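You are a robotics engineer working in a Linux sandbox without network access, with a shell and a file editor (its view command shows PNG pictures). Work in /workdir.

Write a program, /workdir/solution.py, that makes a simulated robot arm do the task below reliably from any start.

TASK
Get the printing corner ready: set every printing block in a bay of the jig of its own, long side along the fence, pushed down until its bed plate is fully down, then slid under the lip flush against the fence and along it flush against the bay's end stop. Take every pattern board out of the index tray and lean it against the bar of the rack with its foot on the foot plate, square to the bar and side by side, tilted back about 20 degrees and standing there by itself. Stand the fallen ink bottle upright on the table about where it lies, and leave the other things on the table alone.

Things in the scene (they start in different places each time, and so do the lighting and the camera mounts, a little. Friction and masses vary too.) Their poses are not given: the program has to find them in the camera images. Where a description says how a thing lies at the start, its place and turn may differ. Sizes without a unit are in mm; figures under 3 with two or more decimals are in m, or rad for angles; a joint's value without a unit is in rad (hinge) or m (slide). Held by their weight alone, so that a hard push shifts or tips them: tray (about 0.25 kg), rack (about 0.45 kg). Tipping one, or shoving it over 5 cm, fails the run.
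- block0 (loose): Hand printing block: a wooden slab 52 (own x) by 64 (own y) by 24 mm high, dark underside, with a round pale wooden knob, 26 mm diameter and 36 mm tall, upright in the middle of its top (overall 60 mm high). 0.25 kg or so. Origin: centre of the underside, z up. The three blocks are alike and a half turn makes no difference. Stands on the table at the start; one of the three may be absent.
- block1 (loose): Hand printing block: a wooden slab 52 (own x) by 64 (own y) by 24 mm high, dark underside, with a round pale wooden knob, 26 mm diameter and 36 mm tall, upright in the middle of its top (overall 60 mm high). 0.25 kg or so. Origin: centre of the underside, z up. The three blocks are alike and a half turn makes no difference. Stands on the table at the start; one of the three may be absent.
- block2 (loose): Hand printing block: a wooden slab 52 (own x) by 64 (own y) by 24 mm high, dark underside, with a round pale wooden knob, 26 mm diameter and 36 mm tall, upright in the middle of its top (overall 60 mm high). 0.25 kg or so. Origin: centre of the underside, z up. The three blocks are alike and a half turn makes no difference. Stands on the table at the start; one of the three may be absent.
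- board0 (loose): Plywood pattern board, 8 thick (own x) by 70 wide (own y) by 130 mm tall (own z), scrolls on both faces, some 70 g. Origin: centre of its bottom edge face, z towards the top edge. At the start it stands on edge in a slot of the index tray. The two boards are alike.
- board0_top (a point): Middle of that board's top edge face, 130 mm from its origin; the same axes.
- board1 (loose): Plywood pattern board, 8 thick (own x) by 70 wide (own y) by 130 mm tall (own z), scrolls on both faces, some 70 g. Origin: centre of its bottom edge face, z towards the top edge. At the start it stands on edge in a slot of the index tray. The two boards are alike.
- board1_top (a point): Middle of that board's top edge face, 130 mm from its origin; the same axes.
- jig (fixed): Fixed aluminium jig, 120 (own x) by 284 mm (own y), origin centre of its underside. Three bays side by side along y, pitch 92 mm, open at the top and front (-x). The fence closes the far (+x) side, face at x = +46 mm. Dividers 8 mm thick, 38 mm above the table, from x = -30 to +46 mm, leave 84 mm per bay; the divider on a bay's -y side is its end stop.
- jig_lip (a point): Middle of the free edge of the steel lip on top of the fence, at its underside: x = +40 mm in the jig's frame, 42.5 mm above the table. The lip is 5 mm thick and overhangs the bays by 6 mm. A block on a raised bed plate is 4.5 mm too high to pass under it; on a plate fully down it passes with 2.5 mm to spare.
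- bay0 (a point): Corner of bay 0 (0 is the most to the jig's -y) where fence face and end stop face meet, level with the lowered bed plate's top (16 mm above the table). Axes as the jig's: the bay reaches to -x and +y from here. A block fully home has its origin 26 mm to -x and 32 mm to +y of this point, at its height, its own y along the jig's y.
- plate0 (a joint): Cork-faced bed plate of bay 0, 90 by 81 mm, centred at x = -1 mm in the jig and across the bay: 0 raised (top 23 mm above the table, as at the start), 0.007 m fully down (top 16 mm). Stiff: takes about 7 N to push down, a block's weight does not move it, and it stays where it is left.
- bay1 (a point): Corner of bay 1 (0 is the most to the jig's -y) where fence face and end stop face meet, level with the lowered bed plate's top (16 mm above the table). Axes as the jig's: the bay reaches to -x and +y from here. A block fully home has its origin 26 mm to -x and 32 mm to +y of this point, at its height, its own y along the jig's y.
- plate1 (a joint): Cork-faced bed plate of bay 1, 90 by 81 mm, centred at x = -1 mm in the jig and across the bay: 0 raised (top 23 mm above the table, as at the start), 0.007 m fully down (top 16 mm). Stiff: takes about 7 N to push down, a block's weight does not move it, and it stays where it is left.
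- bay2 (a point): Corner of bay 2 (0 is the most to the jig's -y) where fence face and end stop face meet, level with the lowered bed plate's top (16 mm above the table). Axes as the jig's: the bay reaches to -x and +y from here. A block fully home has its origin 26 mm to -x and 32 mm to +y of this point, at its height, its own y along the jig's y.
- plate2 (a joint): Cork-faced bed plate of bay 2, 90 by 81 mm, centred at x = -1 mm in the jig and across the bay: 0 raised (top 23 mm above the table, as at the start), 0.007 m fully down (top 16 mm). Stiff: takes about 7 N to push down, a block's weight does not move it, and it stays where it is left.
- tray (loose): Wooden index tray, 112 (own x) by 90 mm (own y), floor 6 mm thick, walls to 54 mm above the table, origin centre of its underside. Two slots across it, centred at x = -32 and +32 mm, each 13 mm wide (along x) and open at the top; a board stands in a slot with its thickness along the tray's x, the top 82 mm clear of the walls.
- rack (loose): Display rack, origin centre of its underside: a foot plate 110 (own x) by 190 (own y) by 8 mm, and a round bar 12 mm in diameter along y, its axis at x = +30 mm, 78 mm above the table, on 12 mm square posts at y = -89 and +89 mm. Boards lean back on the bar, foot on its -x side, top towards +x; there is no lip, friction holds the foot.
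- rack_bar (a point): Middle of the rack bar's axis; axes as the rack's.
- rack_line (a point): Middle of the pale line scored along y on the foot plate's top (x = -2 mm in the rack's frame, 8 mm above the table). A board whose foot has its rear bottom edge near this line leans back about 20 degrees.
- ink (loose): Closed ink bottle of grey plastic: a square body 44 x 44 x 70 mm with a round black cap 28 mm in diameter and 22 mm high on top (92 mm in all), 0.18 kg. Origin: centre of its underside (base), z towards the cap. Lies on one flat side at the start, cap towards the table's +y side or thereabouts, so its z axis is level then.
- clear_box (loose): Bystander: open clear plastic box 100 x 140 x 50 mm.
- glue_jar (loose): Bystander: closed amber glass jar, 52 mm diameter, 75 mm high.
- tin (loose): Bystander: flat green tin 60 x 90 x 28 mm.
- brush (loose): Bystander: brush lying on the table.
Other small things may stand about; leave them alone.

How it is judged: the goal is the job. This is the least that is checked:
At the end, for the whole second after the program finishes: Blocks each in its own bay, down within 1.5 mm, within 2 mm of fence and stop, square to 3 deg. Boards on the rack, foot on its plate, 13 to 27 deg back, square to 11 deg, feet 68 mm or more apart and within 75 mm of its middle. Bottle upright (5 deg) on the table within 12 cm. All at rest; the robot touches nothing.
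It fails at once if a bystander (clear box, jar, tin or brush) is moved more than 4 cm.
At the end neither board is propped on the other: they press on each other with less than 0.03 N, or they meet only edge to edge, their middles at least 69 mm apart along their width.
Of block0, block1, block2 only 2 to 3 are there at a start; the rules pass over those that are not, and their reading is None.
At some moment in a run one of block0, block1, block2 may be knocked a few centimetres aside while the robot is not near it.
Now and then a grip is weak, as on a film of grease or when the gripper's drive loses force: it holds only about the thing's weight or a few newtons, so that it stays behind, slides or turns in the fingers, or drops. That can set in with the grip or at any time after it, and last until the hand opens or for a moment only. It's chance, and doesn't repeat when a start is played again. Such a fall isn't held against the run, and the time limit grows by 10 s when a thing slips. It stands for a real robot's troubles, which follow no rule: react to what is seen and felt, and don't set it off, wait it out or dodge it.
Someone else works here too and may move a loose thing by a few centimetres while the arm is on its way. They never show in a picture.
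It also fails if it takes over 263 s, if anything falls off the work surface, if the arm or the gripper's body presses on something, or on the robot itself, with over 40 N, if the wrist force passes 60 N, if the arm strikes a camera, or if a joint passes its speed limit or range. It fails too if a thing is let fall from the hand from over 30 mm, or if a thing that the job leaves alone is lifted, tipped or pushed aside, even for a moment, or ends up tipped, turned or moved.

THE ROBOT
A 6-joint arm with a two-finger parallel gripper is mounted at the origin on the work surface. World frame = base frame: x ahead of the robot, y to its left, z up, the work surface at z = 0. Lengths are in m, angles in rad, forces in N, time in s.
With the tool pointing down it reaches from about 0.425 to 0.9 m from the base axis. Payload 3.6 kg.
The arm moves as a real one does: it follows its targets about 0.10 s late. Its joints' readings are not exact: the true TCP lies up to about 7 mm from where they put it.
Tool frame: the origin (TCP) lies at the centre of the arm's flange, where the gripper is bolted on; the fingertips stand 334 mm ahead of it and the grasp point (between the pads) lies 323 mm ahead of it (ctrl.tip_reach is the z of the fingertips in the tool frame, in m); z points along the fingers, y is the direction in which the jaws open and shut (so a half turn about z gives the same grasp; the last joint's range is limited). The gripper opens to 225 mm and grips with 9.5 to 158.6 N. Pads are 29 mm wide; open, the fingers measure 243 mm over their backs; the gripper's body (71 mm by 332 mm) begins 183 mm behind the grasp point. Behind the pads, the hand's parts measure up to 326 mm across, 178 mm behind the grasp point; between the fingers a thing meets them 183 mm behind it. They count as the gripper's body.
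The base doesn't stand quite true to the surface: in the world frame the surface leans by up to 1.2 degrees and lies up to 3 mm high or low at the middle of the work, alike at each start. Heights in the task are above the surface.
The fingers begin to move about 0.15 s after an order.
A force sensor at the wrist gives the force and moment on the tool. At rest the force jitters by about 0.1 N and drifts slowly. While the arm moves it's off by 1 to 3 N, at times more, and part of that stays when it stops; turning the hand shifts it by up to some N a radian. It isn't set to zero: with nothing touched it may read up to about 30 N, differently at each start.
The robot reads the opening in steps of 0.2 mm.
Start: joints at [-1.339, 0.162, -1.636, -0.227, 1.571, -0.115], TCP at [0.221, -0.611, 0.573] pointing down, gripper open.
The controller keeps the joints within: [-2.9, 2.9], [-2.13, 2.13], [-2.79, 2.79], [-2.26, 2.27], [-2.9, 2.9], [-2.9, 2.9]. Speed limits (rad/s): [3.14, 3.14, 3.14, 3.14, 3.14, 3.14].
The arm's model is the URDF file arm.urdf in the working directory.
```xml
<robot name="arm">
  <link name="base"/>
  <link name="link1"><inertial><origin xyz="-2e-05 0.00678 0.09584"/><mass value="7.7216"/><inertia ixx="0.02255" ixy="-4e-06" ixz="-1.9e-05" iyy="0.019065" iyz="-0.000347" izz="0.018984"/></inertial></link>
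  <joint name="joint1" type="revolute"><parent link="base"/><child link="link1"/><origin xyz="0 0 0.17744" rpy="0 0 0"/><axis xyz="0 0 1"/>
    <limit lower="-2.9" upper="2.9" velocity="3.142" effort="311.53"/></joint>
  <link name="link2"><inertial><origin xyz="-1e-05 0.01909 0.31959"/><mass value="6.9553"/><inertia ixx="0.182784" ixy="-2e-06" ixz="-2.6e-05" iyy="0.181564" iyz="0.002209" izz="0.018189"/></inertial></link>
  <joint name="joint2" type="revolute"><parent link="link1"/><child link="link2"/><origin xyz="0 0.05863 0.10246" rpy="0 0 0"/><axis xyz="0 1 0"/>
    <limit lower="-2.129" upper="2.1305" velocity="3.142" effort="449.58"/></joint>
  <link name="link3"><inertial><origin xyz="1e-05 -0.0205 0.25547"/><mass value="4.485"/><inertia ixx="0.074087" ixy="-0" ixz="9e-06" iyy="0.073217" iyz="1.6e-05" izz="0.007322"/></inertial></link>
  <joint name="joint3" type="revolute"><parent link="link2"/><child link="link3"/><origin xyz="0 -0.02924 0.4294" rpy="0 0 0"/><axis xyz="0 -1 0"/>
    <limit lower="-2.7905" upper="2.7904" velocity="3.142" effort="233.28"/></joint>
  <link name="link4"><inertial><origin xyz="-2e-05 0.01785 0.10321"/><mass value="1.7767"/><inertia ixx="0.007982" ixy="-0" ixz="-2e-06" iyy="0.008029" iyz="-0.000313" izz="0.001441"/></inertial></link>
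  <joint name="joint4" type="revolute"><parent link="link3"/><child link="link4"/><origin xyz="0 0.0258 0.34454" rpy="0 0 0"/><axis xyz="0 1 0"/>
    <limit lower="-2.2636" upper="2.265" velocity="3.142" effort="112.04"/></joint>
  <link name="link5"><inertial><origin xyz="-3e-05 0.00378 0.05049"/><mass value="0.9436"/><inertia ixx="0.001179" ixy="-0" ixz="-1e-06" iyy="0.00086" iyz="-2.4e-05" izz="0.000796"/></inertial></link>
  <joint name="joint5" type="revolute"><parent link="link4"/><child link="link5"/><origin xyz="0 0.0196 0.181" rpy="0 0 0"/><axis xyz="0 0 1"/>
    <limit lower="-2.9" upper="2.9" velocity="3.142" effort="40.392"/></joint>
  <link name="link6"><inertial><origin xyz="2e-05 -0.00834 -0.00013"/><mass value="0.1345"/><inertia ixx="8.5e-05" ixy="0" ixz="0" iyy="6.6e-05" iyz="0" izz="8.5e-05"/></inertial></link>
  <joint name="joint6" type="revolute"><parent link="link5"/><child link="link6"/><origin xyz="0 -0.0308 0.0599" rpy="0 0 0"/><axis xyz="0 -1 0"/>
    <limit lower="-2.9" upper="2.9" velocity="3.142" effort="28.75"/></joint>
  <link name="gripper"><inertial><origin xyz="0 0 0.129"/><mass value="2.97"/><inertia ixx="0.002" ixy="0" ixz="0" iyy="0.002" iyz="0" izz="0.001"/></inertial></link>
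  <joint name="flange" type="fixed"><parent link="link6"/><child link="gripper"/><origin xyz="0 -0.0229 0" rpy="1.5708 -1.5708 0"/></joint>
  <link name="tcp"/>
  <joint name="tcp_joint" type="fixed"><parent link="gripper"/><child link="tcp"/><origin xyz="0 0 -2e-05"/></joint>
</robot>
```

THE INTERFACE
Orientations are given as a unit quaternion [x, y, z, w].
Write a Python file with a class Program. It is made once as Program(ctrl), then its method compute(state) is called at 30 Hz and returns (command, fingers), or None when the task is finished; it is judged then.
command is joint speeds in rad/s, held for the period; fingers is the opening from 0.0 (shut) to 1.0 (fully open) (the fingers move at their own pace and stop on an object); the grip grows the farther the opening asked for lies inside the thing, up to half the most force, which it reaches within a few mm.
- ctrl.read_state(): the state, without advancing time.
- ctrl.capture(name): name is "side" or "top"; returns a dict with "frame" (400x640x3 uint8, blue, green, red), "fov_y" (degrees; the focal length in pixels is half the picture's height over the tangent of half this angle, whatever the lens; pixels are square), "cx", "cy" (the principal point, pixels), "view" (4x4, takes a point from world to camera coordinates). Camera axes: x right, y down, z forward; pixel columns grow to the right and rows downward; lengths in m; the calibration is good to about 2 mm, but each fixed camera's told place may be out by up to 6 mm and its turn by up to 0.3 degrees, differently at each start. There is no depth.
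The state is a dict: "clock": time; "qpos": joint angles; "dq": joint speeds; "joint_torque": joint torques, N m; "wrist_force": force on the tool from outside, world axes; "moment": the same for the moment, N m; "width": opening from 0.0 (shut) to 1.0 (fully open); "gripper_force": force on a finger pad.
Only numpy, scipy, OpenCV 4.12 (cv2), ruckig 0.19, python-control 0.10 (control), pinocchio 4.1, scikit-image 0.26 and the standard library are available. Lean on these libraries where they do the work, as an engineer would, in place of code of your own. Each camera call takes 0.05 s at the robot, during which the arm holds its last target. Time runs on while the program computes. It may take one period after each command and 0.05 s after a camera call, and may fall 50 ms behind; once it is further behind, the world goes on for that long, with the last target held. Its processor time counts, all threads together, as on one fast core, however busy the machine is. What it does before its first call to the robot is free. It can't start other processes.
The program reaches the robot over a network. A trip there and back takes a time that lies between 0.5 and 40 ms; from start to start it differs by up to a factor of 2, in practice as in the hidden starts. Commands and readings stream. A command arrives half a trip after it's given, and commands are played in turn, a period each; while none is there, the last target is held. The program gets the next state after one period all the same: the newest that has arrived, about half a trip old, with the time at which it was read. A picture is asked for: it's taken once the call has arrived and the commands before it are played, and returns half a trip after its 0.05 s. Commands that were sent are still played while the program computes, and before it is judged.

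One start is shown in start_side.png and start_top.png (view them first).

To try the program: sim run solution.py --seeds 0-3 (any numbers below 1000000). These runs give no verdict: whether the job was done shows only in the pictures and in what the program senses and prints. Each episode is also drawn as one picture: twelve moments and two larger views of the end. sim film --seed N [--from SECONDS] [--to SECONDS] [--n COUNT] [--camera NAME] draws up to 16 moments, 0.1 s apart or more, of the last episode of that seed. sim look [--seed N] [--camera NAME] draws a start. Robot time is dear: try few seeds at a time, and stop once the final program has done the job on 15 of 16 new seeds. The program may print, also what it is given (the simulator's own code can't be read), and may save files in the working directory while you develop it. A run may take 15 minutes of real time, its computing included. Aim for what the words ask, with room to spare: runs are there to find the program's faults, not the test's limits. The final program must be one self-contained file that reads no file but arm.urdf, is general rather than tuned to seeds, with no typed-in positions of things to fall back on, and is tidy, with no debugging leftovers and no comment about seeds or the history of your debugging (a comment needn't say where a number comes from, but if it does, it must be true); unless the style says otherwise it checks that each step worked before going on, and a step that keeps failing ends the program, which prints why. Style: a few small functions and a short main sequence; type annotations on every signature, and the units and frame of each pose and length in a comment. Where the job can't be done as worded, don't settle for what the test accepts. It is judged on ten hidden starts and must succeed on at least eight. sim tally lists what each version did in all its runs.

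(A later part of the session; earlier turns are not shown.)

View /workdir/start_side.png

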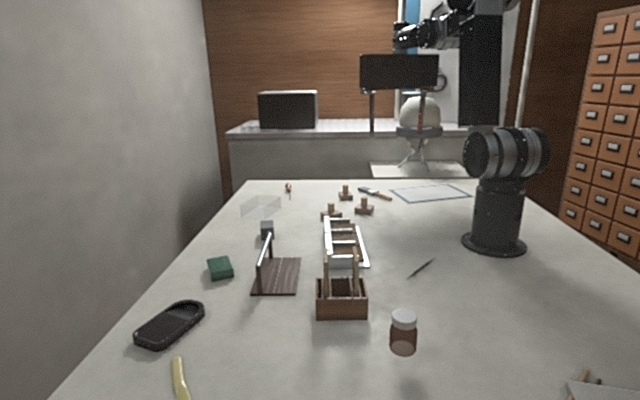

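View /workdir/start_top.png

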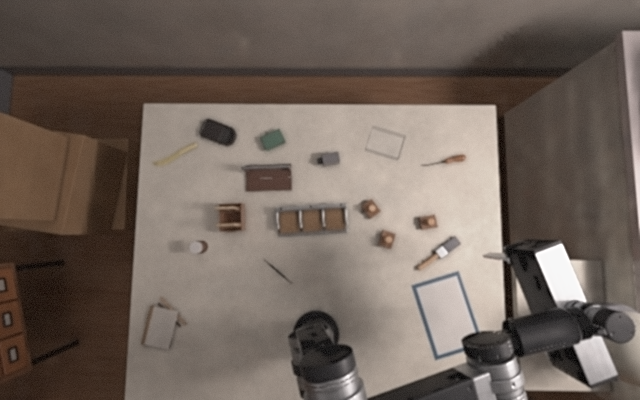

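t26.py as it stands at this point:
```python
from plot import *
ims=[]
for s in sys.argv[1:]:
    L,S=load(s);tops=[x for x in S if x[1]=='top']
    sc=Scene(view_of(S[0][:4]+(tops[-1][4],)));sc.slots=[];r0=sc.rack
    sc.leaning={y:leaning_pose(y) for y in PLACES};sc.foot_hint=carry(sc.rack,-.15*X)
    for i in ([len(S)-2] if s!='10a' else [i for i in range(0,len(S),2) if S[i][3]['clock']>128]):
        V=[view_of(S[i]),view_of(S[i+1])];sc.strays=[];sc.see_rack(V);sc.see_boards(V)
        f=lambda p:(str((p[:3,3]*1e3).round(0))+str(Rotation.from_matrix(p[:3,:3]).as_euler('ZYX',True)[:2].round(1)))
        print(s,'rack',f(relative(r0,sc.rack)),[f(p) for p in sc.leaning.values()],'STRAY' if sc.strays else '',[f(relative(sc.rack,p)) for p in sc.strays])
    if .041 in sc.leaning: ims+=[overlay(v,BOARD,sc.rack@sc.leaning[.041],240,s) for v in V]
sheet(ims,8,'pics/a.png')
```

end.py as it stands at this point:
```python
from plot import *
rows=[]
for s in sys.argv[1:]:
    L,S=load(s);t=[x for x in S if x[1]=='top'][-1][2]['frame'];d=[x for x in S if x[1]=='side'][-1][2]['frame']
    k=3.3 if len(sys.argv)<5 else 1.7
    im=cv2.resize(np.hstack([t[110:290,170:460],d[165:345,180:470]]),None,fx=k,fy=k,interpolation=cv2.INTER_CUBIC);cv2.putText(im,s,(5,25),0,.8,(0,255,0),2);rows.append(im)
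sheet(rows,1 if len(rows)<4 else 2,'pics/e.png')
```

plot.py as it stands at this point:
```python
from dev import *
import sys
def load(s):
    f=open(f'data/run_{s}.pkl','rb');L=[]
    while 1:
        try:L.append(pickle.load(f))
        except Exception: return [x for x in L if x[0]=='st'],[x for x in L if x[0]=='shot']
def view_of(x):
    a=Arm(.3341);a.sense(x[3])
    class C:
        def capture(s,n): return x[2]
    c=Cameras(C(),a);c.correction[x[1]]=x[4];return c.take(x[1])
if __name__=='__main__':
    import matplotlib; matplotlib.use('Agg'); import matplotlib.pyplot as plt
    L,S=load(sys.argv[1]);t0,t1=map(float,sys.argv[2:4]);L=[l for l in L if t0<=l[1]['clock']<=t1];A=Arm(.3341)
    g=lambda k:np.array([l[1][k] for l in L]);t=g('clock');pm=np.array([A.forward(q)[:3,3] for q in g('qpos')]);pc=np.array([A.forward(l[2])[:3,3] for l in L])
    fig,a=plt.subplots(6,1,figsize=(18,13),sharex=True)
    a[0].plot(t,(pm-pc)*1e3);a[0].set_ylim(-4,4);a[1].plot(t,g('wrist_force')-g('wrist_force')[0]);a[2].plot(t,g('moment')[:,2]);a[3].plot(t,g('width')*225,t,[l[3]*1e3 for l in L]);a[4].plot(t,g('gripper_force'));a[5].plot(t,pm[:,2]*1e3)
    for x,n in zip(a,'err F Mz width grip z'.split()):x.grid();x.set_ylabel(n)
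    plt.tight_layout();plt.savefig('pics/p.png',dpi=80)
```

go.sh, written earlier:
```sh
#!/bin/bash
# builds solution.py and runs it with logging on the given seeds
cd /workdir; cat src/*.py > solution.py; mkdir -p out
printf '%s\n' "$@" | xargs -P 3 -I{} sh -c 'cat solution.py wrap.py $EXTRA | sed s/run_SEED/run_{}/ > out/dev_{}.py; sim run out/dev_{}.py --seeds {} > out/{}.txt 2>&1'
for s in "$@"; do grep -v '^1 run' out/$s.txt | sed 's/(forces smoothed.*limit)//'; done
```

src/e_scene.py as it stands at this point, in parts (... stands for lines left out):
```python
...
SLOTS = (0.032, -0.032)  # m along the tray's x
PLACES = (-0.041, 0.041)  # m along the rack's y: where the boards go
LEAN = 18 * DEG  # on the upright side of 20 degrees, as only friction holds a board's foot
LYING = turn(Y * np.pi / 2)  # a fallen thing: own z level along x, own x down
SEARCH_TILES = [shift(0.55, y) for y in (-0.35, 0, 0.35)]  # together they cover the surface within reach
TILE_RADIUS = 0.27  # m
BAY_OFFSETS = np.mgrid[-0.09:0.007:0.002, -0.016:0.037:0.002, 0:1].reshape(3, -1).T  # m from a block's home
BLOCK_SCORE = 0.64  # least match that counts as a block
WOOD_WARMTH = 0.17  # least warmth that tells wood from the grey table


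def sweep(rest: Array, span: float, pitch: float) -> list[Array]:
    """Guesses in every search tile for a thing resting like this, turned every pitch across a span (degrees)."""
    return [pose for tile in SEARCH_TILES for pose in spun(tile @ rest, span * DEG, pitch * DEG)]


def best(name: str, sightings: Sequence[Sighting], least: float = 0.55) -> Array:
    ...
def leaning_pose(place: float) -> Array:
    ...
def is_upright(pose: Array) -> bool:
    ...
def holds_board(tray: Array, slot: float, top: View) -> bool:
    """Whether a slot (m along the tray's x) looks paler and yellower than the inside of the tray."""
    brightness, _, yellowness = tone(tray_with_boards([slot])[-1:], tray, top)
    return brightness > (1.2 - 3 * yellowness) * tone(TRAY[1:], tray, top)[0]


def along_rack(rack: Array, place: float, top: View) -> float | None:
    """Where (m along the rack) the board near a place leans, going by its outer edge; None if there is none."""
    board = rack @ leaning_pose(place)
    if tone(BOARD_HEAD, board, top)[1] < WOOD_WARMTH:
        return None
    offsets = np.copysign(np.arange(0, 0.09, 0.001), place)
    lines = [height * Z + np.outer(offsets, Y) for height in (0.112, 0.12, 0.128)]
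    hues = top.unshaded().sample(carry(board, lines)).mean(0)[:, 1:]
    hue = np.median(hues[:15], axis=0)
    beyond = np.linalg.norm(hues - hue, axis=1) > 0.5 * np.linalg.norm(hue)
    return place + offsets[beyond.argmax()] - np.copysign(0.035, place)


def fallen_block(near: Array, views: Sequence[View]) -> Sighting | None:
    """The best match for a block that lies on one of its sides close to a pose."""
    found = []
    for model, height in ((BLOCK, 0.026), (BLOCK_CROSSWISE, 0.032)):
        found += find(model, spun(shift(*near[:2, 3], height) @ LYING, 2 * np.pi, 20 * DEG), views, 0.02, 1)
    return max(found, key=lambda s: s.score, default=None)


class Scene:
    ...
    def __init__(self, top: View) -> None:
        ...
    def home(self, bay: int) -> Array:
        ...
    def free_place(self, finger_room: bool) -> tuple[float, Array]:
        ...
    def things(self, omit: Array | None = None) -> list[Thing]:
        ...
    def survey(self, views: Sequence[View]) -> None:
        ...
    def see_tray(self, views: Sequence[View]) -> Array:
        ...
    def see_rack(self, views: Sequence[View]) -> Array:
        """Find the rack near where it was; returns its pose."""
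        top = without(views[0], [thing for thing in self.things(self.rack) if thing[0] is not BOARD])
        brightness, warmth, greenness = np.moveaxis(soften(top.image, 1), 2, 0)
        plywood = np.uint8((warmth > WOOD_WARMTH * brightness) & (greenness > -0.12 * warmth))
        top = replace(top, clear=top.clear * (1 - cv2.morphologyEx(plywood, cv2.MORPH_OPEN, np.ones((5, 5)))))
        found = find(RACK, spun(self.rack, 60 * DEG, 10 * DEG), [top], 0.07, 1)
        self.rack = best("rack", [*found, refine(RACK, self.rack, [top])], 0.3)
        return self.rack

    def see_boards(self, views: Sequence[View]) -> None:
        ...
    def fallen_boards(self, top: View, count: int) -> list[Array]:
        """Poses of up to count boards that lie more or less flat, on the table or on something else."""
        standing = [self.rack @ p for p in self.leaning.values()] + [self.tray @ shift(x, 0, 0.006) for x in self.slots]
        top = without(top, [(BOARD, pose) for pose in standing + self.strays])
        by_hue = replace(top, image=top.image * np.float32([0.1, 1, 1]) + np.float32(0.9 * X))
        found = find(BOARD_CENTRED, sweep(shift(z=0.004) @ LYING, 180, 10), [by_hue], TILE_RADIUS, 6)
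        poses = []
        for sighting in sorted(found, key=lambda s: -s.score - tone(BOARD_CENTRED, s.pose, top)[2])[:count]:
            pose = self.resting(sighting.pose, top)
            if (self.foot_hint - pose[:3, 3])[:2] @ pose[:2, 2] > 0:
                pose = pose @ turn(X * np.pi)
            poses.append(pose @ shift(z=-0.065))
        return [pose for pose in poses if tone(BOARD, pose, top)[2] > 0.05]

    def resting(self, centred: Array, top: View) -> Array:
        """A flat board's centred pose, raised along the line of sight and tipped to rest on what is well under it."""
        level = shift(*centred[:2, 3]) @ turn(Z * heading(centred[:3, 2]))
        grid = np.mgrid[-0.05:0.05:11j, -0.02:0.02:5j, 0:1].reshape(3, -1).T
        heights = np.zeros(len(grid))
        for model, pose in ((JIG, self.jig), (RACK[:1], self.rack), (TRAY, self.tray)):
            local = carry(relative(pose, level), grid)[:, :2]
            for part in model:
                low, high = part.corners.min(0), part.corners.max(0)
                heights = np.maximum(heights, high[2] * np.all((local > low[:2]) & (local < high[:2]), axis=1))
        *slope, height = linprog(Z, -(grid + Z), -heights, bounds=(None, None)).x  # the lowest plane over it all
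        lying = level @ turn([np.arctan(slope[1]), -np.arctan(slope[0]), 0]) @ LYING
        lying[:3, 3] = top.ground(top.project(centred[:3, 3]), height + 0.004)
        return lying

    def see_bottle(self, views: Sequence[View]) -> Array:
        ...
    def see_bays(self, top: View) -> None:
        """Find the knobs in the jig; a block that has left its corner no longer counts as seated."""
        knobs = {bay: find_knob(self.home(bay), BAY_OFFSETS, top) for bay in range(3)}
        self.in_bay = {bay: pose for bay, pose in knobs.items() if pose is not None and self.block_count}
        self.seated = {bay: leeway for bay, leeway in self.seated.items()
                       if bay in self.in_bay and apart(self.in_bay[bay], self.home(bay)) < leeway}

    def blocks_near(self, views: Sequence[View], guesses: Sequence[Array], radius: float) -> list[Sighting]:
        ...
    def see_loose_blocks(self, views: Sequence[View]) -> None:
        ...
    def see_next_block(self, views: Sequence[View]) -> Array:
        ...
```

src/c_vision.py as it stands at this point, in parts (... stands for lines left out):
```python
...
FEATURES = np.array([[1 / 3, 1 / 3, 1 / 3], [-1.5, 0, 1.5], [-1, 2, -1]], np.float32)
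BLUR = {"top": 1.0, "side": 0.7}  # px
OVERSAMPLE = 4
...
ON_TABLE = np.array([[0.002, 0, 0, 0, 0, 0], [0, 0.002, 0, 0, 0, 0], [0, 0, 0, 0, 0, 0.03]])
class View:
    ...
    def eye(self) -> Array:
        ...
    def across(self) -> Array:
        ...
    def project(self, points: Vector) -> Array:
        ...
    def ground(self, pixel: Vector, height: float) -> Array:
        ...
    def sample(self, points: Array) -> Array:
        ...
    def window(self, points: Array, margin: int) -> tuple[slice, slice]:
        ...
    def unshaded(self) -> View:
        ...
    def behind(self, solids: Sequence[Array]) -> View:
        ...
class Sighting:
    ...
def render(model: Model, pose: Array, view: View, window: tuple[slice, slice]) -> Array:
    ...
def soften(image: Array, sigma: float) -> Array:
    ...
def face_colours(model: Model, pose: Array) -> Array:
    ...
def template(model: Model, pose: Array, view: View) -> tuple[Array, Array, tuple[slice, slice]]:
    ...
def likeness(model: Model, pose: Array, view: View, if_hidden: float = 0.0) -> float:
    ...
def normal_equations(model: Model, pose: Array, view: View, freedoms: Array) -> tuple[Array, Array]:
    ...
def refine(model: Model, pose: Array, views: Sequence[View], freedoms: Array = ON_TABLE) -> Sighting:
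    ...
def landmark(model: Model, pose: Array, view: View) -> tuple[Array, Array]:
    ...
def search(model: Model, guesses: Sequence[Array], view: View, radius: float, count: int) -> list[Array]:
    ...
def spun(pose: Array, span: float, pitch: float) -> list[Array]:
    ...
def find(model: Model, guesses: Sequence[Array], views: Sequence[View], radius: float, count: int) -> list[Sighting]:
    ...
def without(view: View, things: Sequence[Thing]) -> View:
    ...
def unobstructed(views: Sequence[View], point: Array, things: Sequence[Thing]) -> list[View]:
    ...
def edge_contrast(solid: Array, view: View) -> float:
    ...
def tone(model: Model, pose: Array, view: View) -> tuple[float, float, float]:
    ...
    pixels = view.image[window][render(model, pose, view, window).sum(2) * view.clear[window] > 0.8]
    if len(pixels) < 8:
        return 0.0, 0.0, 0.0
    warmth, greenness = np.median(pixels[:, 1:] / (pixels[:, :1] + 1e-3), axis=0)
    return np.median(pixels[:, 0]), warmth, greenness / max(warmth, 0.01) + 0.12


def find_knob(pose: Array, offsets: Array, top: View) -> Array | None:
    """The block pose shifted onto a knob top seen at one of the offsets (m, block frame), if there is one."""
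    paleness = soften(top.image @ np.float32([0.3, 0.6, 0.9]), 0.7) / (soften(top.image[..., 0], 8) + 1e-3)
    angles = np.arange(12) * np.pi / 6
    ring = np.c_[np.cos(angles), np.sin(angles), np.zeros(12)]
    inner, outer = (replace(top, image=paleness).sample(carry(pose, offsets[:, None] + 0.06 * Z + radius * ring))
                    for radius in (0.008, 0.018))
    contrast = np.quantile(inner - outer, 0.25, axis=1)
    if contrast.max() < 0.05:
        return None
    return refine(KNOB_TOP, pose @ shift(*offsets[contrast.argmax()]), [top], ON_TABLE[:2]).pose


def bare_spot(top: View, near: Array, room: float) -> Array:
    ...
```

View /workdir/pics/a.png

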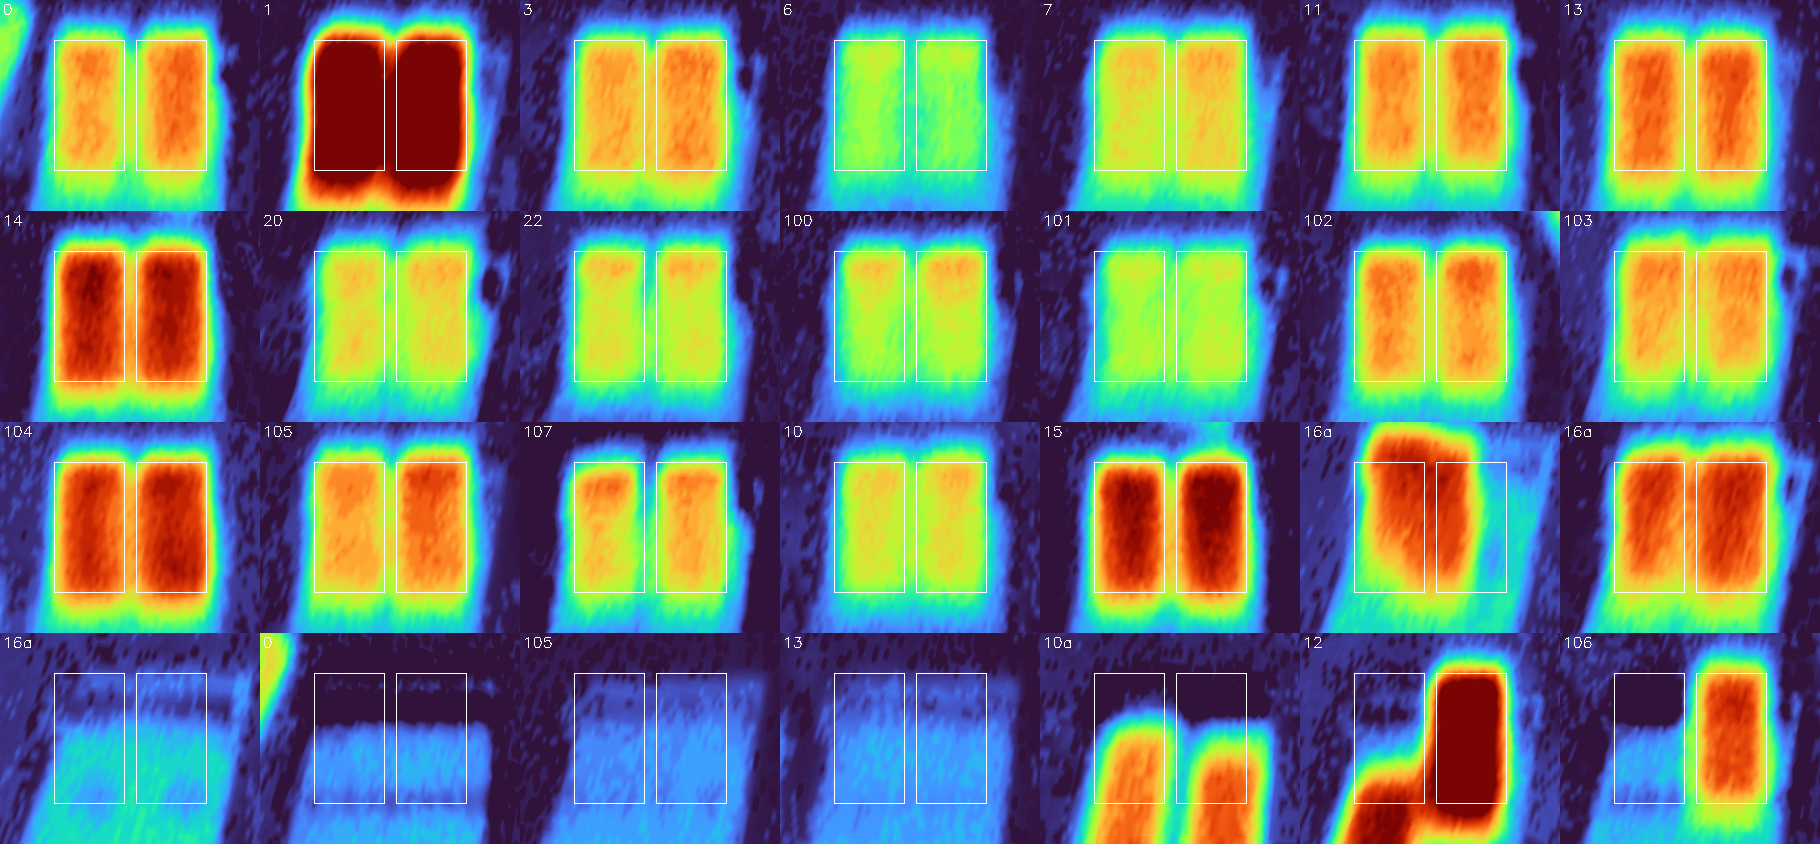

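```bash
cd /workdir && python - <<'E'
p='src/e_scene.py'; s=open(p).read()
a=s.index('    board = rack @ leaning_pose(place)\n    if tone'); b=s.index('def fallen_block(')
s=s[:a]+'''    offsets = np.copysign(np.arange(0, 0.09, 0.001), place)
    head = [height * Z + np.outer(offsets, Y) for height in (0.108, 0.116, 0.124)]
    profile = top.sample(carry(rack @ leaning_pose(place), head)).mean(0) @ GOLDEN
    level = np.median(profile[:15])
    if level < 0.135:
        return None
    return place + offsets[np.argmax(profile < 0.62 * level)] - np.copysign(0.035, place)


'''+s[b:]
s=s.replace('''WOOD_WARMTH = 0.17  # least warmth that tells wood from the grey table
''','''GOLDEN = np.array([0, 1, 1.5])  # from FEATURES to green minus blue: high on plywood, low on the rack and the table
''').replace("WOOD_WARMTH * brightness","0.17 * brightness")
s=s.replace("s.pose, top)[2]","s.pose, top)[1]").replace("tone(BOARD, pose, top)[2]","tone(BOARD, pose, top)[1]").replace("brightness, _, yellowness = tone","brightness, yellowness = tone")
s=s.replace('''        *slope, height = linprog''','''        seen_there = top.sample(carry(level, grid + np.outer(heights, Z))[None])[0, :, 0]
        heights *= seen_there > 0.8 * tone(BOARD_CENTRED, centred, top)[0]  # what shows dark is not under the board
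        *slope, height = linprog''')
open(p,'w').write(s)
p='src/c_vision.py'; s=open(p).read()
a=s.index('def tone('); b=s.index('def find_knob')
s=s[:a]+'''def tone(model: Model, pose: Array, view: View) -> tuple[float, float]:
    """Brightness and yellowness inside the model's outline, both 0 if it is hidden.
    Yellowness is above 0 for the boards and below 0 for the tray and the rack."""
    window = view.window(np.vstack(solids(model, pose)), 1)
    pixels = view.image[window][render(model, pose, view, window).sum(2) * view.clear[window] > 0.8]
    if len(pixels) < 8:
        return 0.0, 0.0
    warmth, greenness = np.median(pixels[:, 1:] / (pixels[:, :1] + 1e-3), axis=0)
    return np.median(pixels[:, 0]), (greenness / warmth + 0.12 if warmth > 0.1 else 0.0)


'''+s[b:]
open(p,'w').write(s)
E
sed -i "s/if s!='10a'/if s[-1]!='a'/; s/>128\]/>100]/" t26.py
python t26.py 0 1 3 6 7 11 13 14 20 22 100 101 102 103 104 105 107 10a 15a 16a 2>/dev/null
```

```text
0 rack [ 1. -0. -0.][-0.2  0. ] ['[-6. 39.  9.][ 0.  18.6]', '[ -5. -43.   9.][ 0.  20.2]']  []
1 rack [ 1. -0.  0.][-0.4  0. ] ['[-8. 42.  9.][-0.  22.3]', '[-10. -39.   9.][-0.  22.8]']  []
3 rack [-0. -0. -0.][-0.1  0. ] ['[-5. 36.  9.][ 0.  21.6]', '[ -8. -40.   9.][-0.  23.1]']  []
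6 rack [-0. -0.  0.][0.1 0. ] ['[-7. 36.  9.][-0.  22.8]', '[ -3. -37.   9.][-0.  20.3]']  []
7 rack [ 1.  0. -0.][-0.1  0. ] ['[-7. 35.  9.][ 0. 22.]', '[ -7. -40.   9.][-0.  21.8]']  []
11 rack [ 4. -0.  0.][-0.2  0. ] ['[-6. 37.  9.][-0.  20.1]', '[ -5. -42.   9.][-0.  21.4]']  []
13 rack [-0. -0.  0.][-0.1  0. ] ['[-8. 41.  9.][-0.  21.9]', '[ -7. -39.   9.][-0.  20.1]']  []
14 rack [ 1.  0. -0.][0.1 0. ] ['[-6. 37.  9.][-0. 23.]', '[ -5. -39.   9.][-0.  19.7]']  []
20 rack [ 1. -0. -0.][-0.1  0. ] ['[-3. 35.  9.][-0.  18.9]', '[ -3. -47.   9.][-0.  20.3]']  []
22 rack [-0. -0. -0.][0.2 0. ] ['[-3. 38.  9.][ 0.  18.6]', '[ -4. -38.   9.][-0.  18.7]']  []
100 rack [ 0. -0.  0.][-0.  0.] ['[-4. 33.  9.][-0.  19.4]', '[ -2. -39.   9.][-0.  18.8]']  []
101 rack [ 0.  0. -0.][-0.1  0. ] ['[-5. 33.  9.][-0.  19.1]', '[ -4. -42.   9.][ 0.  19.6]']  []
102 rack [ 0. -0.  0.][0. 0.] ['[-6. 36.  9.][ 0.  17.1]', '[ -5. -39.   9.][ 0.  19.8]']  []
103 rack [ 4.  0. -0.][-0.2  0. ] ['[-5. 35.  9.][ 0.  20.3]', '[ -5. -47.   9.][-0.  21.7]']  []
104 rack [ 1. -0. -0.][0.1 0. ] ['[-5. 35.  9.][-0.  18.5]', '[ -6. -42.   9.][ 0.  22.7]']  []
105 rack [2. 1. 0.][0.2 0. ] ['[-9. 41.  9.][-0.  19.5]', '[ -7. -43.   9.][ 0. 20.]']  []
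107 rack [-2. -1. -0.][1.1 0. ] ['[-2. 41.  9.][-0.  18.1]', '[ -2. -40.   9.][-0.  18.3]']  []
10a rack [ 2. -0.  0.][-0.  0.] ['[-6. 32.  9.][-0.  19.3]', '[ -2. -49.   9.][-0.  19.5]']  []
10a rack [ 2. -0. -0.][-0.  0.] ['[-6. 31.  9.][ 0.  19.2]', '[ -2. -50.   9.][ 0.  19.7]']  []
10a rack [ 2. -0. -0.][-0.1  0. ] ['[-6. 31.  9.][-0.  19.2]', '[ -2. -49.   9.][-0.  19.6]']  []
10a rack [ 1. -1. -0.][0.4 0. ] [] STRAY ['[-107.  -53.   12.][-2.8 90. ]', '[-96.  40.  12.][ 0.2 90. ]']
10a rack [ 1. -1. -0.][0.5 0. ] [] STRAY ['[-105.  -53.   12.][-2.8 90. ]', '[-96.  42.  12.][-1.8 90. ]']
10a rack [ 0.  0. -0.][0.4 0. ] [] STRAY ['[ -84. -215.    4.][-37.8  90. ]', '[-97.  40.  12.][-0.4 90. ]']
10a rack [ 0.  1. -0.][0.2 0. ] [] STRAY ['[-150.   46.    3.][-4.1 84.3]', '[-98.  39.  12.][-0. 90.]']
10a rack [ 0.  0. -0.][0.3 0. ] ['[ -1. -39.   9.][-0.  18.6]'] STRAY ['[-102.   39.   62.][177.3  65.3]']
10a rack [ 0.  0. -0.][0.3 0. ] ['[ -0. -40.   9.][-0.  18.6]'] STRAY ['[-104.   40.   12.][ 0.1 90. ]']
15a rack [-0.  0.  0.][0.3 0. ] ['[-4. 37.  9.][-0.  19.6]', '[ -5. -41.   9.][-0.  20.3]']  []
15a rack [-1.  0. -0.][0.3 0. ] ['[ -5. -41.   9.][ 0.  20.1]']  []
15a rack [-1.  0. -0.][0.2 0. ] ['[-4. 38.  9.][ 0.  19.7]', '[ -5. -40.   9.][-0.  20.1]']  []
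15a rack [-1.  0. -0.][0.3 0. ] ['[-4. 38.  9.][ 0.  19.7]', '[ -5. -40.   9.][ 0.  20.1]']  []
15a rack [-0.  0. -0.][0.2 0. ] ['[-4. 38.  9.][ 0.  19.7]', '[ -5. -40.   9.][-0.  20.7]']  []
15a rack [-1. -0. -0.][0.3 0. ] ['[-4. 39.  9.][-0.  19.6]', '[ -5. -41.   9.][ 0.  20.2]']  []
15a rack [-0.  0. -0.][0.3 0. ] ['[-4. 39.  9.][-0.  19.5]', '[ -5. -41.   9.][ 0.  20.1]']  []
15a rack [-1. -0. -0.][0.3 0. ] ['[-4. 37.  9.][ 0.  19.7]', '[ -5. -40.   9.][ 0.  20.2]']  []
16a rack [4. 1. 0.][0.3 0. ] ['[-6. 36.  9.][ 0.  19.4]', '[ -6. -46.   9.][-0.  20.8]']  []
16a rack [ 4.  1. -0.][0.4 0. ] ['[-6. 36.  9.][-0. 20.]']  []
16a rack [14.  1. -0.][-0.4  0. ] ['[-4. 37.  9.][ 0.  18.3]'] STRAY ['[-18. -41.  12.][64.7 90. ]']
```

```bash
cd /workdir && python - <<'E'
p='src/e_scene.py'; s=open(p).read()
s=s.replace("profile < 0.62 * level","profile < 0.52 * level")
s=s.replace('''        self.rack = best("rack", [*found, refine(RACK, self.rack, [top])], 0.3)
''','''        pose = best("rack", [*found, refine(RACK, self.rack, [top])], 0.3)
        if np.abs(solids(RACK, pose)[0] - solids(RACK, self.rack)[0]).max() > 0.008:  # less is the boards' doing
            self.rack = pose
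''').replace("# less is the boards' doing","# boards skew the fit by less")
s=s.replace('''        self.seated = {bay: leeway for bay, leeway in self.seated.items()
                       if bay in self.in_bay and apart(self.in_bay[bay], self.home(bay)) < leeway}
''','''        gaps = {bay: max(relative(self.home(bay), pose)[:2, 3] * (-1, 1)) for bay, pose in self.in_bay.items()}
        self.seated = {bay: leeway for bay, leeway in self.seated.items() if gaps.get(bay, np.inf) < leeway}
''')
open(p,'w').write(s)
E
python t26.py 0 1 3 6 7 11 13 14 20 22 100 101 102 103 104 105 107 16a 2>/dev/null | cut -c1-120; ./go.sh 16 17 18 19 21 23; python end.py 16 17 18 19 21 23
```

View /workdir/pics/e.png

```text
0 rack [0. 0. 0.][0. 0.] ['[-5. 40.  9.][-0.  18.6]', '[ -4. -47.   9.][ 0.  20.1]']  []
1 rack [0. 0. 0.][0. 0.] ['[-7. 43.  9.][-0.  22.2]', '[-10. -43.   9.][ 0.  23.3]']  []
3 rack [0. 0. 0.][-0.  0.] ['[-5. 38.  9.][-0.  21.1]', '[ -8. -42.   9.][-0.  23.4]']  []
6 rack [-0. -0.  0.][-0.  0.] ['[-7. 37.  9.][-0.  22.7]', '[ -3. -39.   9.][-0. 20.]']  []
7 rack [0. 0. 0.][0. 0.] ['[-7. 37.  9.][ 0.  21.8]', '[ -5. -42.   9.][-0.  20.8]']  []
11 rack [-0. -0.  0.][-0.  0.] ['[-2. 38.  9.][ 0.  20.1]', '[ -2. -44.   9.][-0.  21.5]']  []
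13 rack [0. 0. 0.][0. 0.] ['[-8. 43.  9.][ 0.  21.8]', '[ -7. -41.   9.][-0.  20.3]']  []
14 rack [0. 0. 0.][0. 0.] ['[-5. 39.  9.][-0.  22.9]', '[ -4. -42.   9.][ 0.  19.9]']  []
20 rack [0. 0. 0.][0. 0.] ['[-2. 37.  9.][ 0.  18.7]', '[ -1. -50.   9.][-0.  20.3]']  []
22 rack [0. 0. 0.][-0.  0.] ['[-4. 40.  9.][ 0.  18.5]', '[ -3. -41.   9.][ 0.  18.1]']  []
100 rack [-0. -0.  0.][-0.  0.] ['[-4. 35.  9.][-0.  19.3]', '[ -2. -42.   9.][-0.  18.7]']  []
101 rack [0. 0. 0.][-0.  0.] ['[-4. 35.  9.][-0. 19.]', '[ -3. -44.   9.][-0.  19.7]']  []
102 rack [-0. -0.  0.][0. 0.] ['[-5. 38.  9.][-0.  19.2]', '[ -5. -42.   9.][-0.  19.6]']  []
103 rack [0. 0. 0.][-0.  0.] ['[-1. 37.  9.][ 0.  20.2]', '[ -1. -51.   9.][-0.  21.9]']  []
104 rack [0. 0. 0.][-0.  0.] ['[-4. 38.  9.][-0.  18.4]', '[ -5. -45.   9.][-0.  22.7]']  []
105 rack [0. 0. 0.][-0.  0.] ['[-7. 43.  9.][ 0.  19.4]', '[ -4. -46.   9.][-0.  20.1]']  []
107 rack [0. 0. 0.][0. 0.] ['[-5. 44.  9.][-0.  17.8]', '[ -2. -42.   9.][ 0.  17.3]']  []
16a rack [0. 0. 0.][0. 0.] ['[-2. 38.  9.][-0.  19.2]', '[ -1. -51.   9.][ 0.  21.4]']  []
16a rack [0. 0. 0.][0. 0.] ['[-2. 38.  9.][ 0.  19.8]']  []
16a rack [14.  1. -0.][-0.4  0. ] ['[-4. 39.  9.][-0.  18.2]'] STRAY ['[-18. -41.  12.][64.7 90. ]']
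seed 16: ran (153.73 s, 5.26 s of it while the program computed)
  peaks : {'wrist_N': 34.71, 'joint_speed': 0.69}; upsets: ['block0 was moved 20 mm at 1.2 s']
  printed:
    [24.3] landed [0.1 0.  3. ]
    [42.9] landed [-0.3  0.3 -1.5]
    [61.3] landed [-0.2  0.  -1.6]
    [83.2] corner [ 3.5 -1.6  0.7] yaw -1.2
    [103.4] corner [-1.7 -1.9  0.5] yaw 0.2
    [103.4] Setback with the block: the block stopped [-1.7 -1.9] mm from the corner of bay 0.
    [106.9] survey: bottle up True | slots [] strays 0 lean [([-3.0, 39.0], [0.0, 18.8]), ([-3.0, -49.0], [0.0, 21.3])] | loose 0 bays {0: [-1.7, -2.0], 1: [-1.1, -2.9]}
    [125.9] landed [0.2 0.  2.6]
    [128.5] survey: bottle up True | slots [] strays 0 lean [([-3.0, 40.0], [0.0, 18.6]), ([-3.0, -48.0], [-0.0, 21.3])] | loose 1 bays {1: [-1.2, -3.0]}
    [148.2] corner [ 2.1 -1.8  0.4] yaw 1.6
    [151.5] survey: bottle up True | slots [] strays 0 lean [([-3.0, 39.0], [-0.0, 18.8]), ([-3.0, -48.0], [0.0, 21.3])] | loose 0 bays {0: [-1.7, -2.0], 1: [-1.3, -3.1]}
    [151.5] Done: 2 blocks home, both boards on the rack, bottle upright.
seed 16 drawn, picture: /workdir/pics/film_81_16.png
seed 17: ran (160.79 s, 5.57 s of it while the program computed)
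  peaks : {'wrist_N': 32.59, 'joint_speed': 0.67}; upsets: ['block1 knocked at 38.8 s']
  printed:
    [17.5] Setback with the bottle: the bottle slipped out of the hand.
    [21.5] survey: bottle up False | slots [0.032, -0.032] strays 0 lean [] | loose 3 bays {}
    [30.5] Setback with the bottle: the bottle slipped out of the hand.
    [34.5] survey: bottle up False | slots [0.032, -0.032] strays 0 lean [] | loose 3 bays {}
    [50.5] landed [ 0.1 -0.2  1.8]
    [69.2] landed [-0.2  0.4 -1. ]
    [87.9] landed [-0.2  0.4 -0.9]
    [111.9] corner [6.1 0.2 0.9] yaw 1.7
    [133.7] corner [ 3.2 -0.1  0.6] yaw -0.9
    [155.4] corner [ 1.5 -0.6  0.7] yaw 2.9
    [158.8] survey: bottle up True | slots [] strays 0 lean [([-4.0, 38.0], [-0.0, 19.3]), ([-1.0, -46.0], [-0.0, 19.6])] | loose 0 bays {0: [1.5, -0.4], 1: [1.0, -1.4], 2: [1.2, -1.5]}
    [158.8] Done: 3 blocks home, both boards on the rack, bottle upright.
seed 17 drawn, picture: /workdir/pics/film_80_17.png
seed 18: ran (127.57 s, 3.5 s of it while the program computed)
  peaks : {'wrist_N': 33.44, 'joint_speed': 0.69}; upsets: ['block0 was moved 35 mm at 2.5 s', 'block0 knocked at 7.5 s']
  printed:
    [24.3] landed [0.1 0.  2.2]
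    [43.0] landed [-0.3  0.3 -1. ]
    [61.3] landed [-0.2  0.1 -1. ]
    [78.6] Setback with the block: the block slid in the fingers while the plate was pressed.
    [82.5] survey: bottle up True | slots [] strays 0 lean [([-3.0, 38.0], [-0.0, 19.1]), ([-3.0, -50.0], [0.0, 20.8])] | loose 1 bays {1: [-14.1, 12.5]}
    [101.8] corner [ 3.6  0.8 -3.2] yaw 0.4
    [122.0] corner [-1.5  0.6  0.9] yaw -1.0
    [125.6] survey: bottle up True | slots [] strays 0 lean [([-4.0, 40.0], [-0.0, 19.1]), ([-3.0, -50.0], [-0.0, 20.7])] | loose 0 bays {0: [-0.0, -0.4], 1: [-2.6, -4.0]}
    [125.6] Done: 2 blocks home, both boards on the rack, bottle upright.
seed 18 drawn, picture: /workdir/pics/film_82_18.png
seed 19: ran (133.92 s, 4.58 s of it while the program computed)
  peaks : {'wrist_N': 31.94, 'joint_speed': 0.69}; upsets: ['block2 knocked at 11.9 s']
  printed:
    [16.6] Setback with the bottle: the bottle slipped out of the hand.
    [20.6] survey: bottle up False | slots [0.032, -0.032] strays 0 lean [] | loose 2 bays {}
    [36.0] landed [-0.  -0.1  3.2]
    [43.6] Setback with the board: the board slipped out of the hand.
    [47.4] survey: bottle up True | slots [0.032, -0.032] strays 0 lean [] | loose 2 bays {}
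    [67.3] landed [-0.3  0.5 -0.9]
    [86.2] landed [-0.2  0.1 -1. ]
    [107.5] corner [3.1 2.4 1. ] yaw 1.0
    [128.5] corner [2.5 2.1 0.7] yaw -3.7
    [131.9] survey: bottle up True | slots [] strays 0 lean [([-4.0, 39.0], [0.0, 19.2]), ([-4.0, -48.0], [0.0, 21.3])] | loose 0 bays {0: [0.7, 1.5], 1: [-0.5, 0.8]}
    [131.9] Done: 2 blocks home, both boards on the rack, bottle upright.
seed 19 drawn, picture: /workdir/pics/film_83_19.png
seed 21: ran (149.49 s, 3.88 s of it while the program computed)
  peaks : {'wrist_N': 35.37, 'joint_speed': 0.69}; upsets: ['block0 knocked at 39.1 s']
  printed:
    [25.4] landed [ 0.1 -0.1 -0.5]
    [44.5] landed [-0.1 -0.3 -1.1]
    [63.3] landed [-0.2  0.  -1. ]
    [80.7] Setback with the block: the block slid in the fingers while the plate was pressed.
    [84.8] survey: bottle up True | slots [] strays 0 lean [([-4.0, 39.0], [0.0, 18.2]), ([-4.0, -42.0], [-0.0, 19.1])] | loose 2 bays {2: [-12.5, 8.2]}
    [102.9] corner [3.3 0.3 4.2] yaw 1.7
    [123.2] corner [1.8 0.1 1.4] yaw -1.1
    [144.2] corner [ 1.6 -0.2  1.2] yaw 1.6
    [147.5] survey: bottle up True | slots [] strays 0 lean [([-4.0, 38.0], [0.0, 18.1]), ([-4.0, -43.0], [-0.0, 19.1])] | loose 0 bays {0: [1.0, 0.1], 1: [0.5, -1.3], 2: [0.2, -1.2]}
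    [147.5] Done: 3 blocks home, both boards on the rack, bottle upright.
seed 21 drawn, picture: /workdir/pics/film_84_21.png
seed 23: ran (136.46 s, 3.65 s of it while the program computed)
  peaks : {'wrist_N': 32.68, 'joint_speed': 0.7}; upsets: ['block0 was moved 27 mm at 1.3 s', 'block2 knocked at 31.8 s']
  printed:
    [25.7] landed [ 0.2 -0.1 -0.2]
    [44.5] landed [-0.2  0.2 -1. ]
    [63.1] landed [-0.5  0.2 -1.8]
    [87.0] corner [4.3 1.6 0.6] yaw -3.4
    [109.6] corner [0.2 1.6 1. ] yaw -2.6
    [131.1] corner [3.4 1.3 0.5] yaw -0.1
    [134.5] survey: bottle up True | slots [] strays 0 lean [([-5.0, 40.0], [0.0, 20.0]), ([-4.0, -47.0], [0.0, 19.7])] | loose 0 bays {0: [1.6, 1.4], 1: [-0.5, -0.4], 2: [0.2, -0.2]}
    [134.5] Done: 3 blocks home, both boards on the rack, bottle upright.
seed 23 drawn, picture: /workdir/pics/film_85_23.png
```

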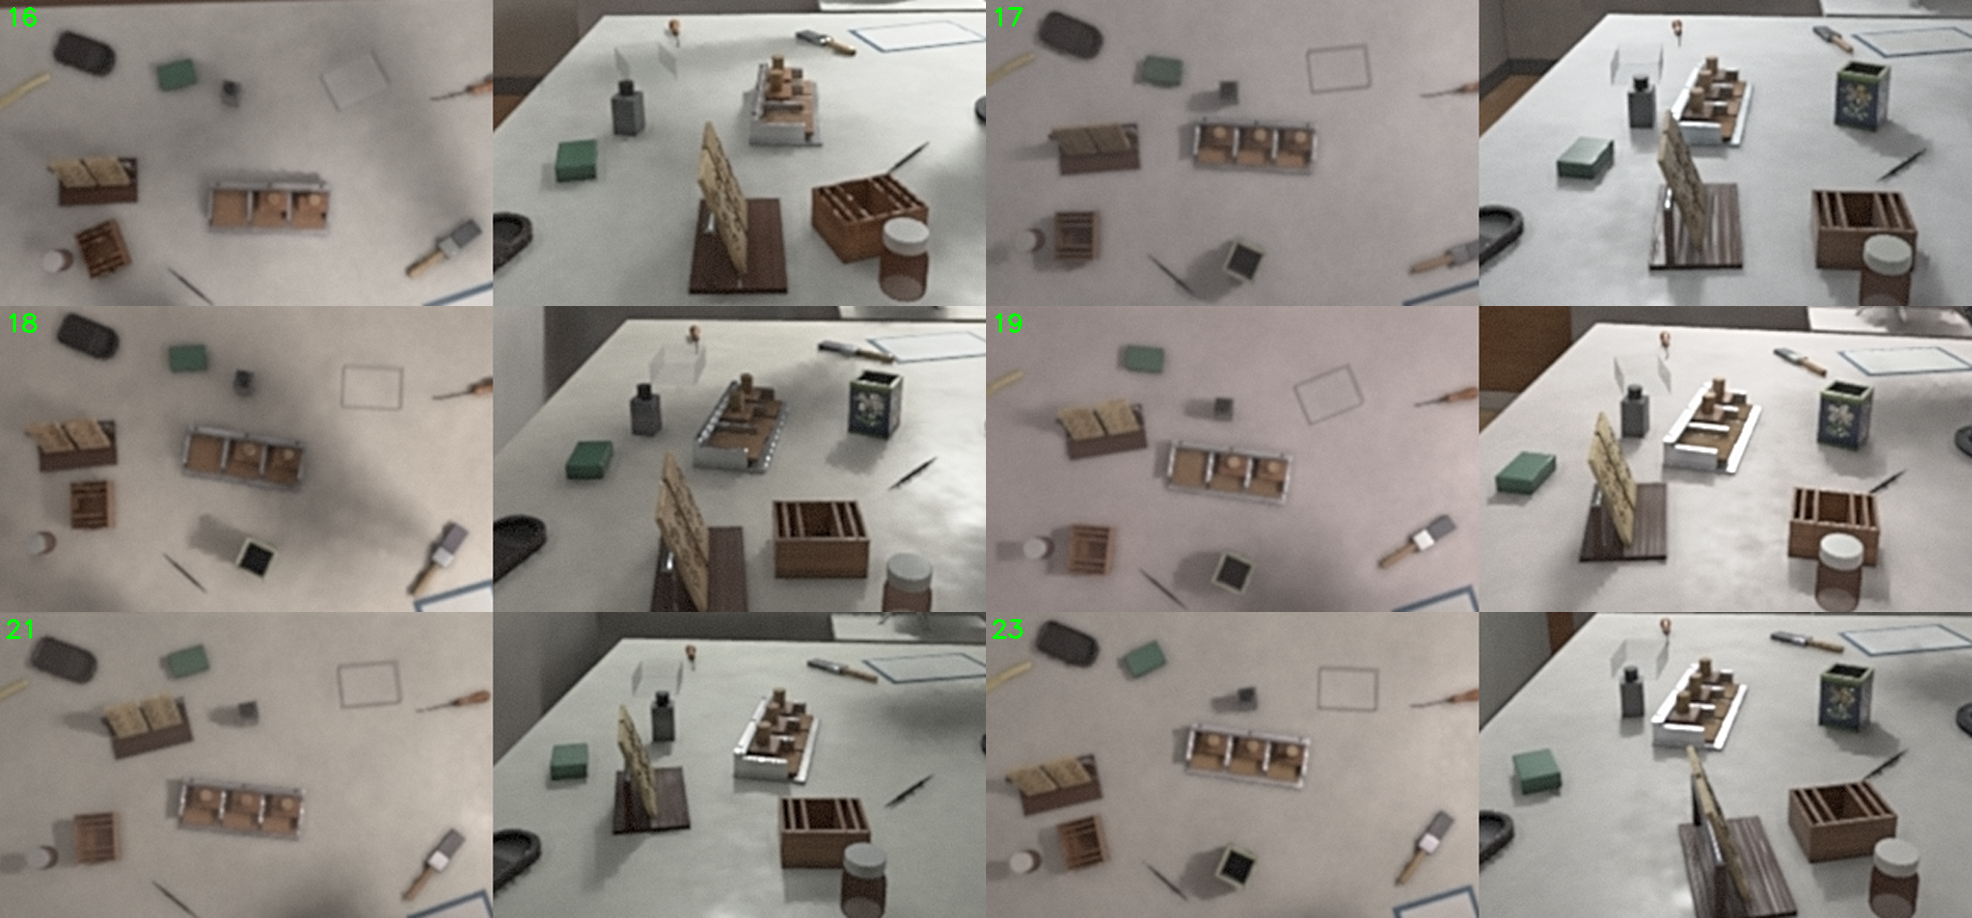

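```bash
cd /workdir && cat > t29.py <<'E'
from plot import *
from multiprocessing import Pool
def one(s):
    A=Arm(.3341);rows=[]
    L,S=load(s);tops=[x for x in S if x[1]=='top'];sc=Scene(view_of(S[0][:4]+(tops[-1][4],)))
    gap=np.array([l[3] for l in L])
    for i in np.where((abs(gap[1:]-.0244)<1e-5)&(gap[:-1]>.04))[0]:
        j=i+1+np.argmax(gap[i+1:]>.03);g=A.forward(L[i][1]['qpos']);e=A.forward(L[j-1][1]['qpos'])
        b=min(range(3),key=lambda b:apart(sc.home(b),e))
        if apart(sc.home(b),e)>.009 or g[2,3]>.042: continue
        true=g@relative(e,sc.home(b)@shift(.001))
        k=max(k for k in range(0,len(S),2) if S[k][3]['clock']<L[i][1]['clock']);V=[view_of(S[k]),view_of(S[k+1])]
        h=A.forward(S[k][3]['qpos']);V=[v.behind(solids([box((-17,17),(-34,34),(-190,2),BLACK)],h)) for v in V]
        p0=shift(*g[:2,3])@turn(Z*heading(g[:3,0]));V=unobstructed(V,p0[:3,3],sc.things())
        ests=[p0,refine(BLOCK,p0,V).pose,refine(BLOCK,p0,V[:1]).pose,refine(BLOCK,p0,[V[0].unshaded()]).pose,refine(KNOB_TOP,p0,V[:1],ON_TABLE[:2]).pose]
        r=[relative(true,p) for p in ests]
        rows.append([1e3*p[0,3] for p in r]+[wrap(heading(p[:3,0]),np.pi)/DEG for p in r[:4]]+[heading(true[:3,0])/DEG])
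        print(s,np.array(rows[-1]).round(1))
    return rows
R=np.array(sum(Pool(3).map(one,sys.argv[1:]),[]));print(R.mean(0),R.std(0),abs(R).max(0),sep='\n')
E
python t29.py 0 10 11 14 15 16 17 18 19 21 23 20 22 101 102 103 104 105
```

```text
11 [ -3.   -2.5  -1.9  -3.3  -0.8  -2.   -1.4  -1.8  -1.5 -54.8]
11 [ -1.8  -0.9  -1.1  -2.   -0.5   2.1   4.    2.3   1.6 -22. ]
14 [ 2.1  2.7  3.1  1.9 15.6  2.9 -2.1  0.5  3.7 11.6]
14 [ -0.8  -0.7  -0.7  -1.3   1.8  -2.7  -3.6   0.4  -2.5 -61.5]
14 [  0.7   0.7   1.4   0.2   2.2  -2.4  -5.6  -2.9  -0.9 -77.1]
17 [ 4.9  4.1  4.4  4.8  3.8  1.7  1.4  0.5  1.8 39.9]
17 [ 2.2  2.6  2.   1.9  2.6 -0.9 -3.2 -0.3 -0.5 24.2]
17 [  0.5   1.1   0.9  -0.1   3.    3.    4.9   2.1   2.4 -46.8]
18 [ -2.6  -1.5  -1.2  -3.1   0.7  -1.   -2.5  -3.   -0.9 -82.4]
22 [ 4.7  4.7  2.5  3.7  4.   0.2 -0.8  3.6  1.1 24.5]
22 [  3.9   3.6   3.9   2.6   5.   -3.2  -3.4  -1.4  -0.4 -87.9]
101 [ 4.5  4.5  3.5  3.6  1.9 -3.  -3.5 -2.4 -1.4 46.2]
101 [   0.2   -0.2    0.8    0.6    3.1    1.7    2.6   -0.6    0.3 -125.1]
0 [ -2.3   0.    0.4  -2.7   1.    2.9   1.2   2.    2.7 -87.1]
0 [  -0.8    1.6    2.    -1.1    2.9    4.3    3.5    4.     4.1 -102.2]
10 [ 4.5  4.7  4.6  4.5 -3.5 -0.7 -1.  -0.2 -0.9 47.7]
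10 [  0.2  -0.8  -1.   -0.1   0.4  -0.9   2.5   2.9  -1.  -11.2]
10 [ 2.9  3.5  2.8  2.9  2.  -4.  -7.1 -3.6 -3.5 38.7]
10 [-1.5 -0.7 -1.4 -2.  -1.6 -1.4 -0.2 -0.5 -1.4  0. ]
19 [ 2.   2.7  1.5  1.9  0.6  1.  -6.4 -0.6  1.2 25.7]
19 [ 1.5  2.9  1.7  1.5 -0.3 -3.7 -6.  -0.8 -3.4 26.7]
21 [  0.7   0.2   1.    0.4   6.   -1.1  -5.4  -2.9  -0.8 -66.2]
21 [   0.5    0.5    1.2    0.2    6.1    1.6    3.7    2.2    1.7 -110.3]
102 [  0.5   0.    0.5  -0.5   2.2  -3.2  -2.9   1.5   1.2 -80.4]
102 [ 2.2  2.1  0.1 -0.8 11.3 -2.7 -3.1 -0.9 -1.4 19.3]
103 [   1.4    1.4    1.7    0.2    1.8   -1.3   -0.9    0.3   -0.5 -112.7]
103 [   1.     0.8    0.9   -1.4    0.5    5.6    5.3    0.3   -1.1 -110.3]
103 [ -2.4  -2.7  -2.2  -3.9  -0.6   1.1   0.    0.5   0.5 -48.2]
15 [  1.1   1.1   1.8   0.8   9.7   0.6  -2.8  -0.1   0.8 -57.1]
15 [ 0.7  2.5  3.2  0.3  2.   1.8 -0.2 -0.1  1.8  1.3]
15 [-1.  -0.   0.8 -2.2 -1.4  1.   0.1 -1.9  0.6 -0.2]
16 [ 2.6  2.   1.6  2.5 -8.5 -1.1 -4.4 -0.8 -1.3 36.9]
16 [ -2.6  -2.1  -1.7  -3.5   5.9   0.3   1.8   0.2  -0.6 -51.5]
16 [ 1.4  1.8  1.8  0.9  0.2  1.7  0.2 -0.   2.3 -0.5]
23 [ 3.1  2.3  1.2  2.9 -0.3 -3.4 -4.  -1.4 -5.  28.8]
23 [ -0.9  -0.8   0.1  -1.3   3.8  -2.6  -2.4  -2.2  -2.6 -87.3]
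23 [ 2.4  3.   2.3  2.2  1.8 -0.1 -3.3 -1.2 -0.  28.5]
20 [  1.1   0.7   0.1  -0.8   3.6  -4.9  -8.1  -3.9  -2.  -62.6]
20 [  1.4   1.    2.7   3.1   5.3  -0.5  -0.5   1.3  -1.3 -93.8]
104 [ -0.9  -1.    1.3  -0.    1.6   4.    3.8   2.2   0.8 -98.7]
104 [ -1.2  -1.8  -1.5  -2.5   2.8   3.5   3.9  -1.3  -1.5 -43.5]
105 [ 1.   0.7  0.5 -0.4  0.  -3.  -3.  -2.1 -0.4 30. ]
105 [ -0.9  -1.2  -0.8  -2.8  -0.2   2.1   2.5   3.    0.8 -93.8]
105 [ -0.7  -1.2  -0.3  -1.3   1.6  -2.2  -1.6  -3.1   0.5 -41.7]
[  0.74   0.95   1.01   0.15   2.25  -0.21  -1.08  -0.23  -0.16 -33.79]
[ 2.06  1.97  1.69  2.24  3.79  2.51  3.37  1.95  1.86 53.63]
[  4.93   4.73   4.55   4.75  15.57   5.55   8.05   4.     4.99 125.12]
```

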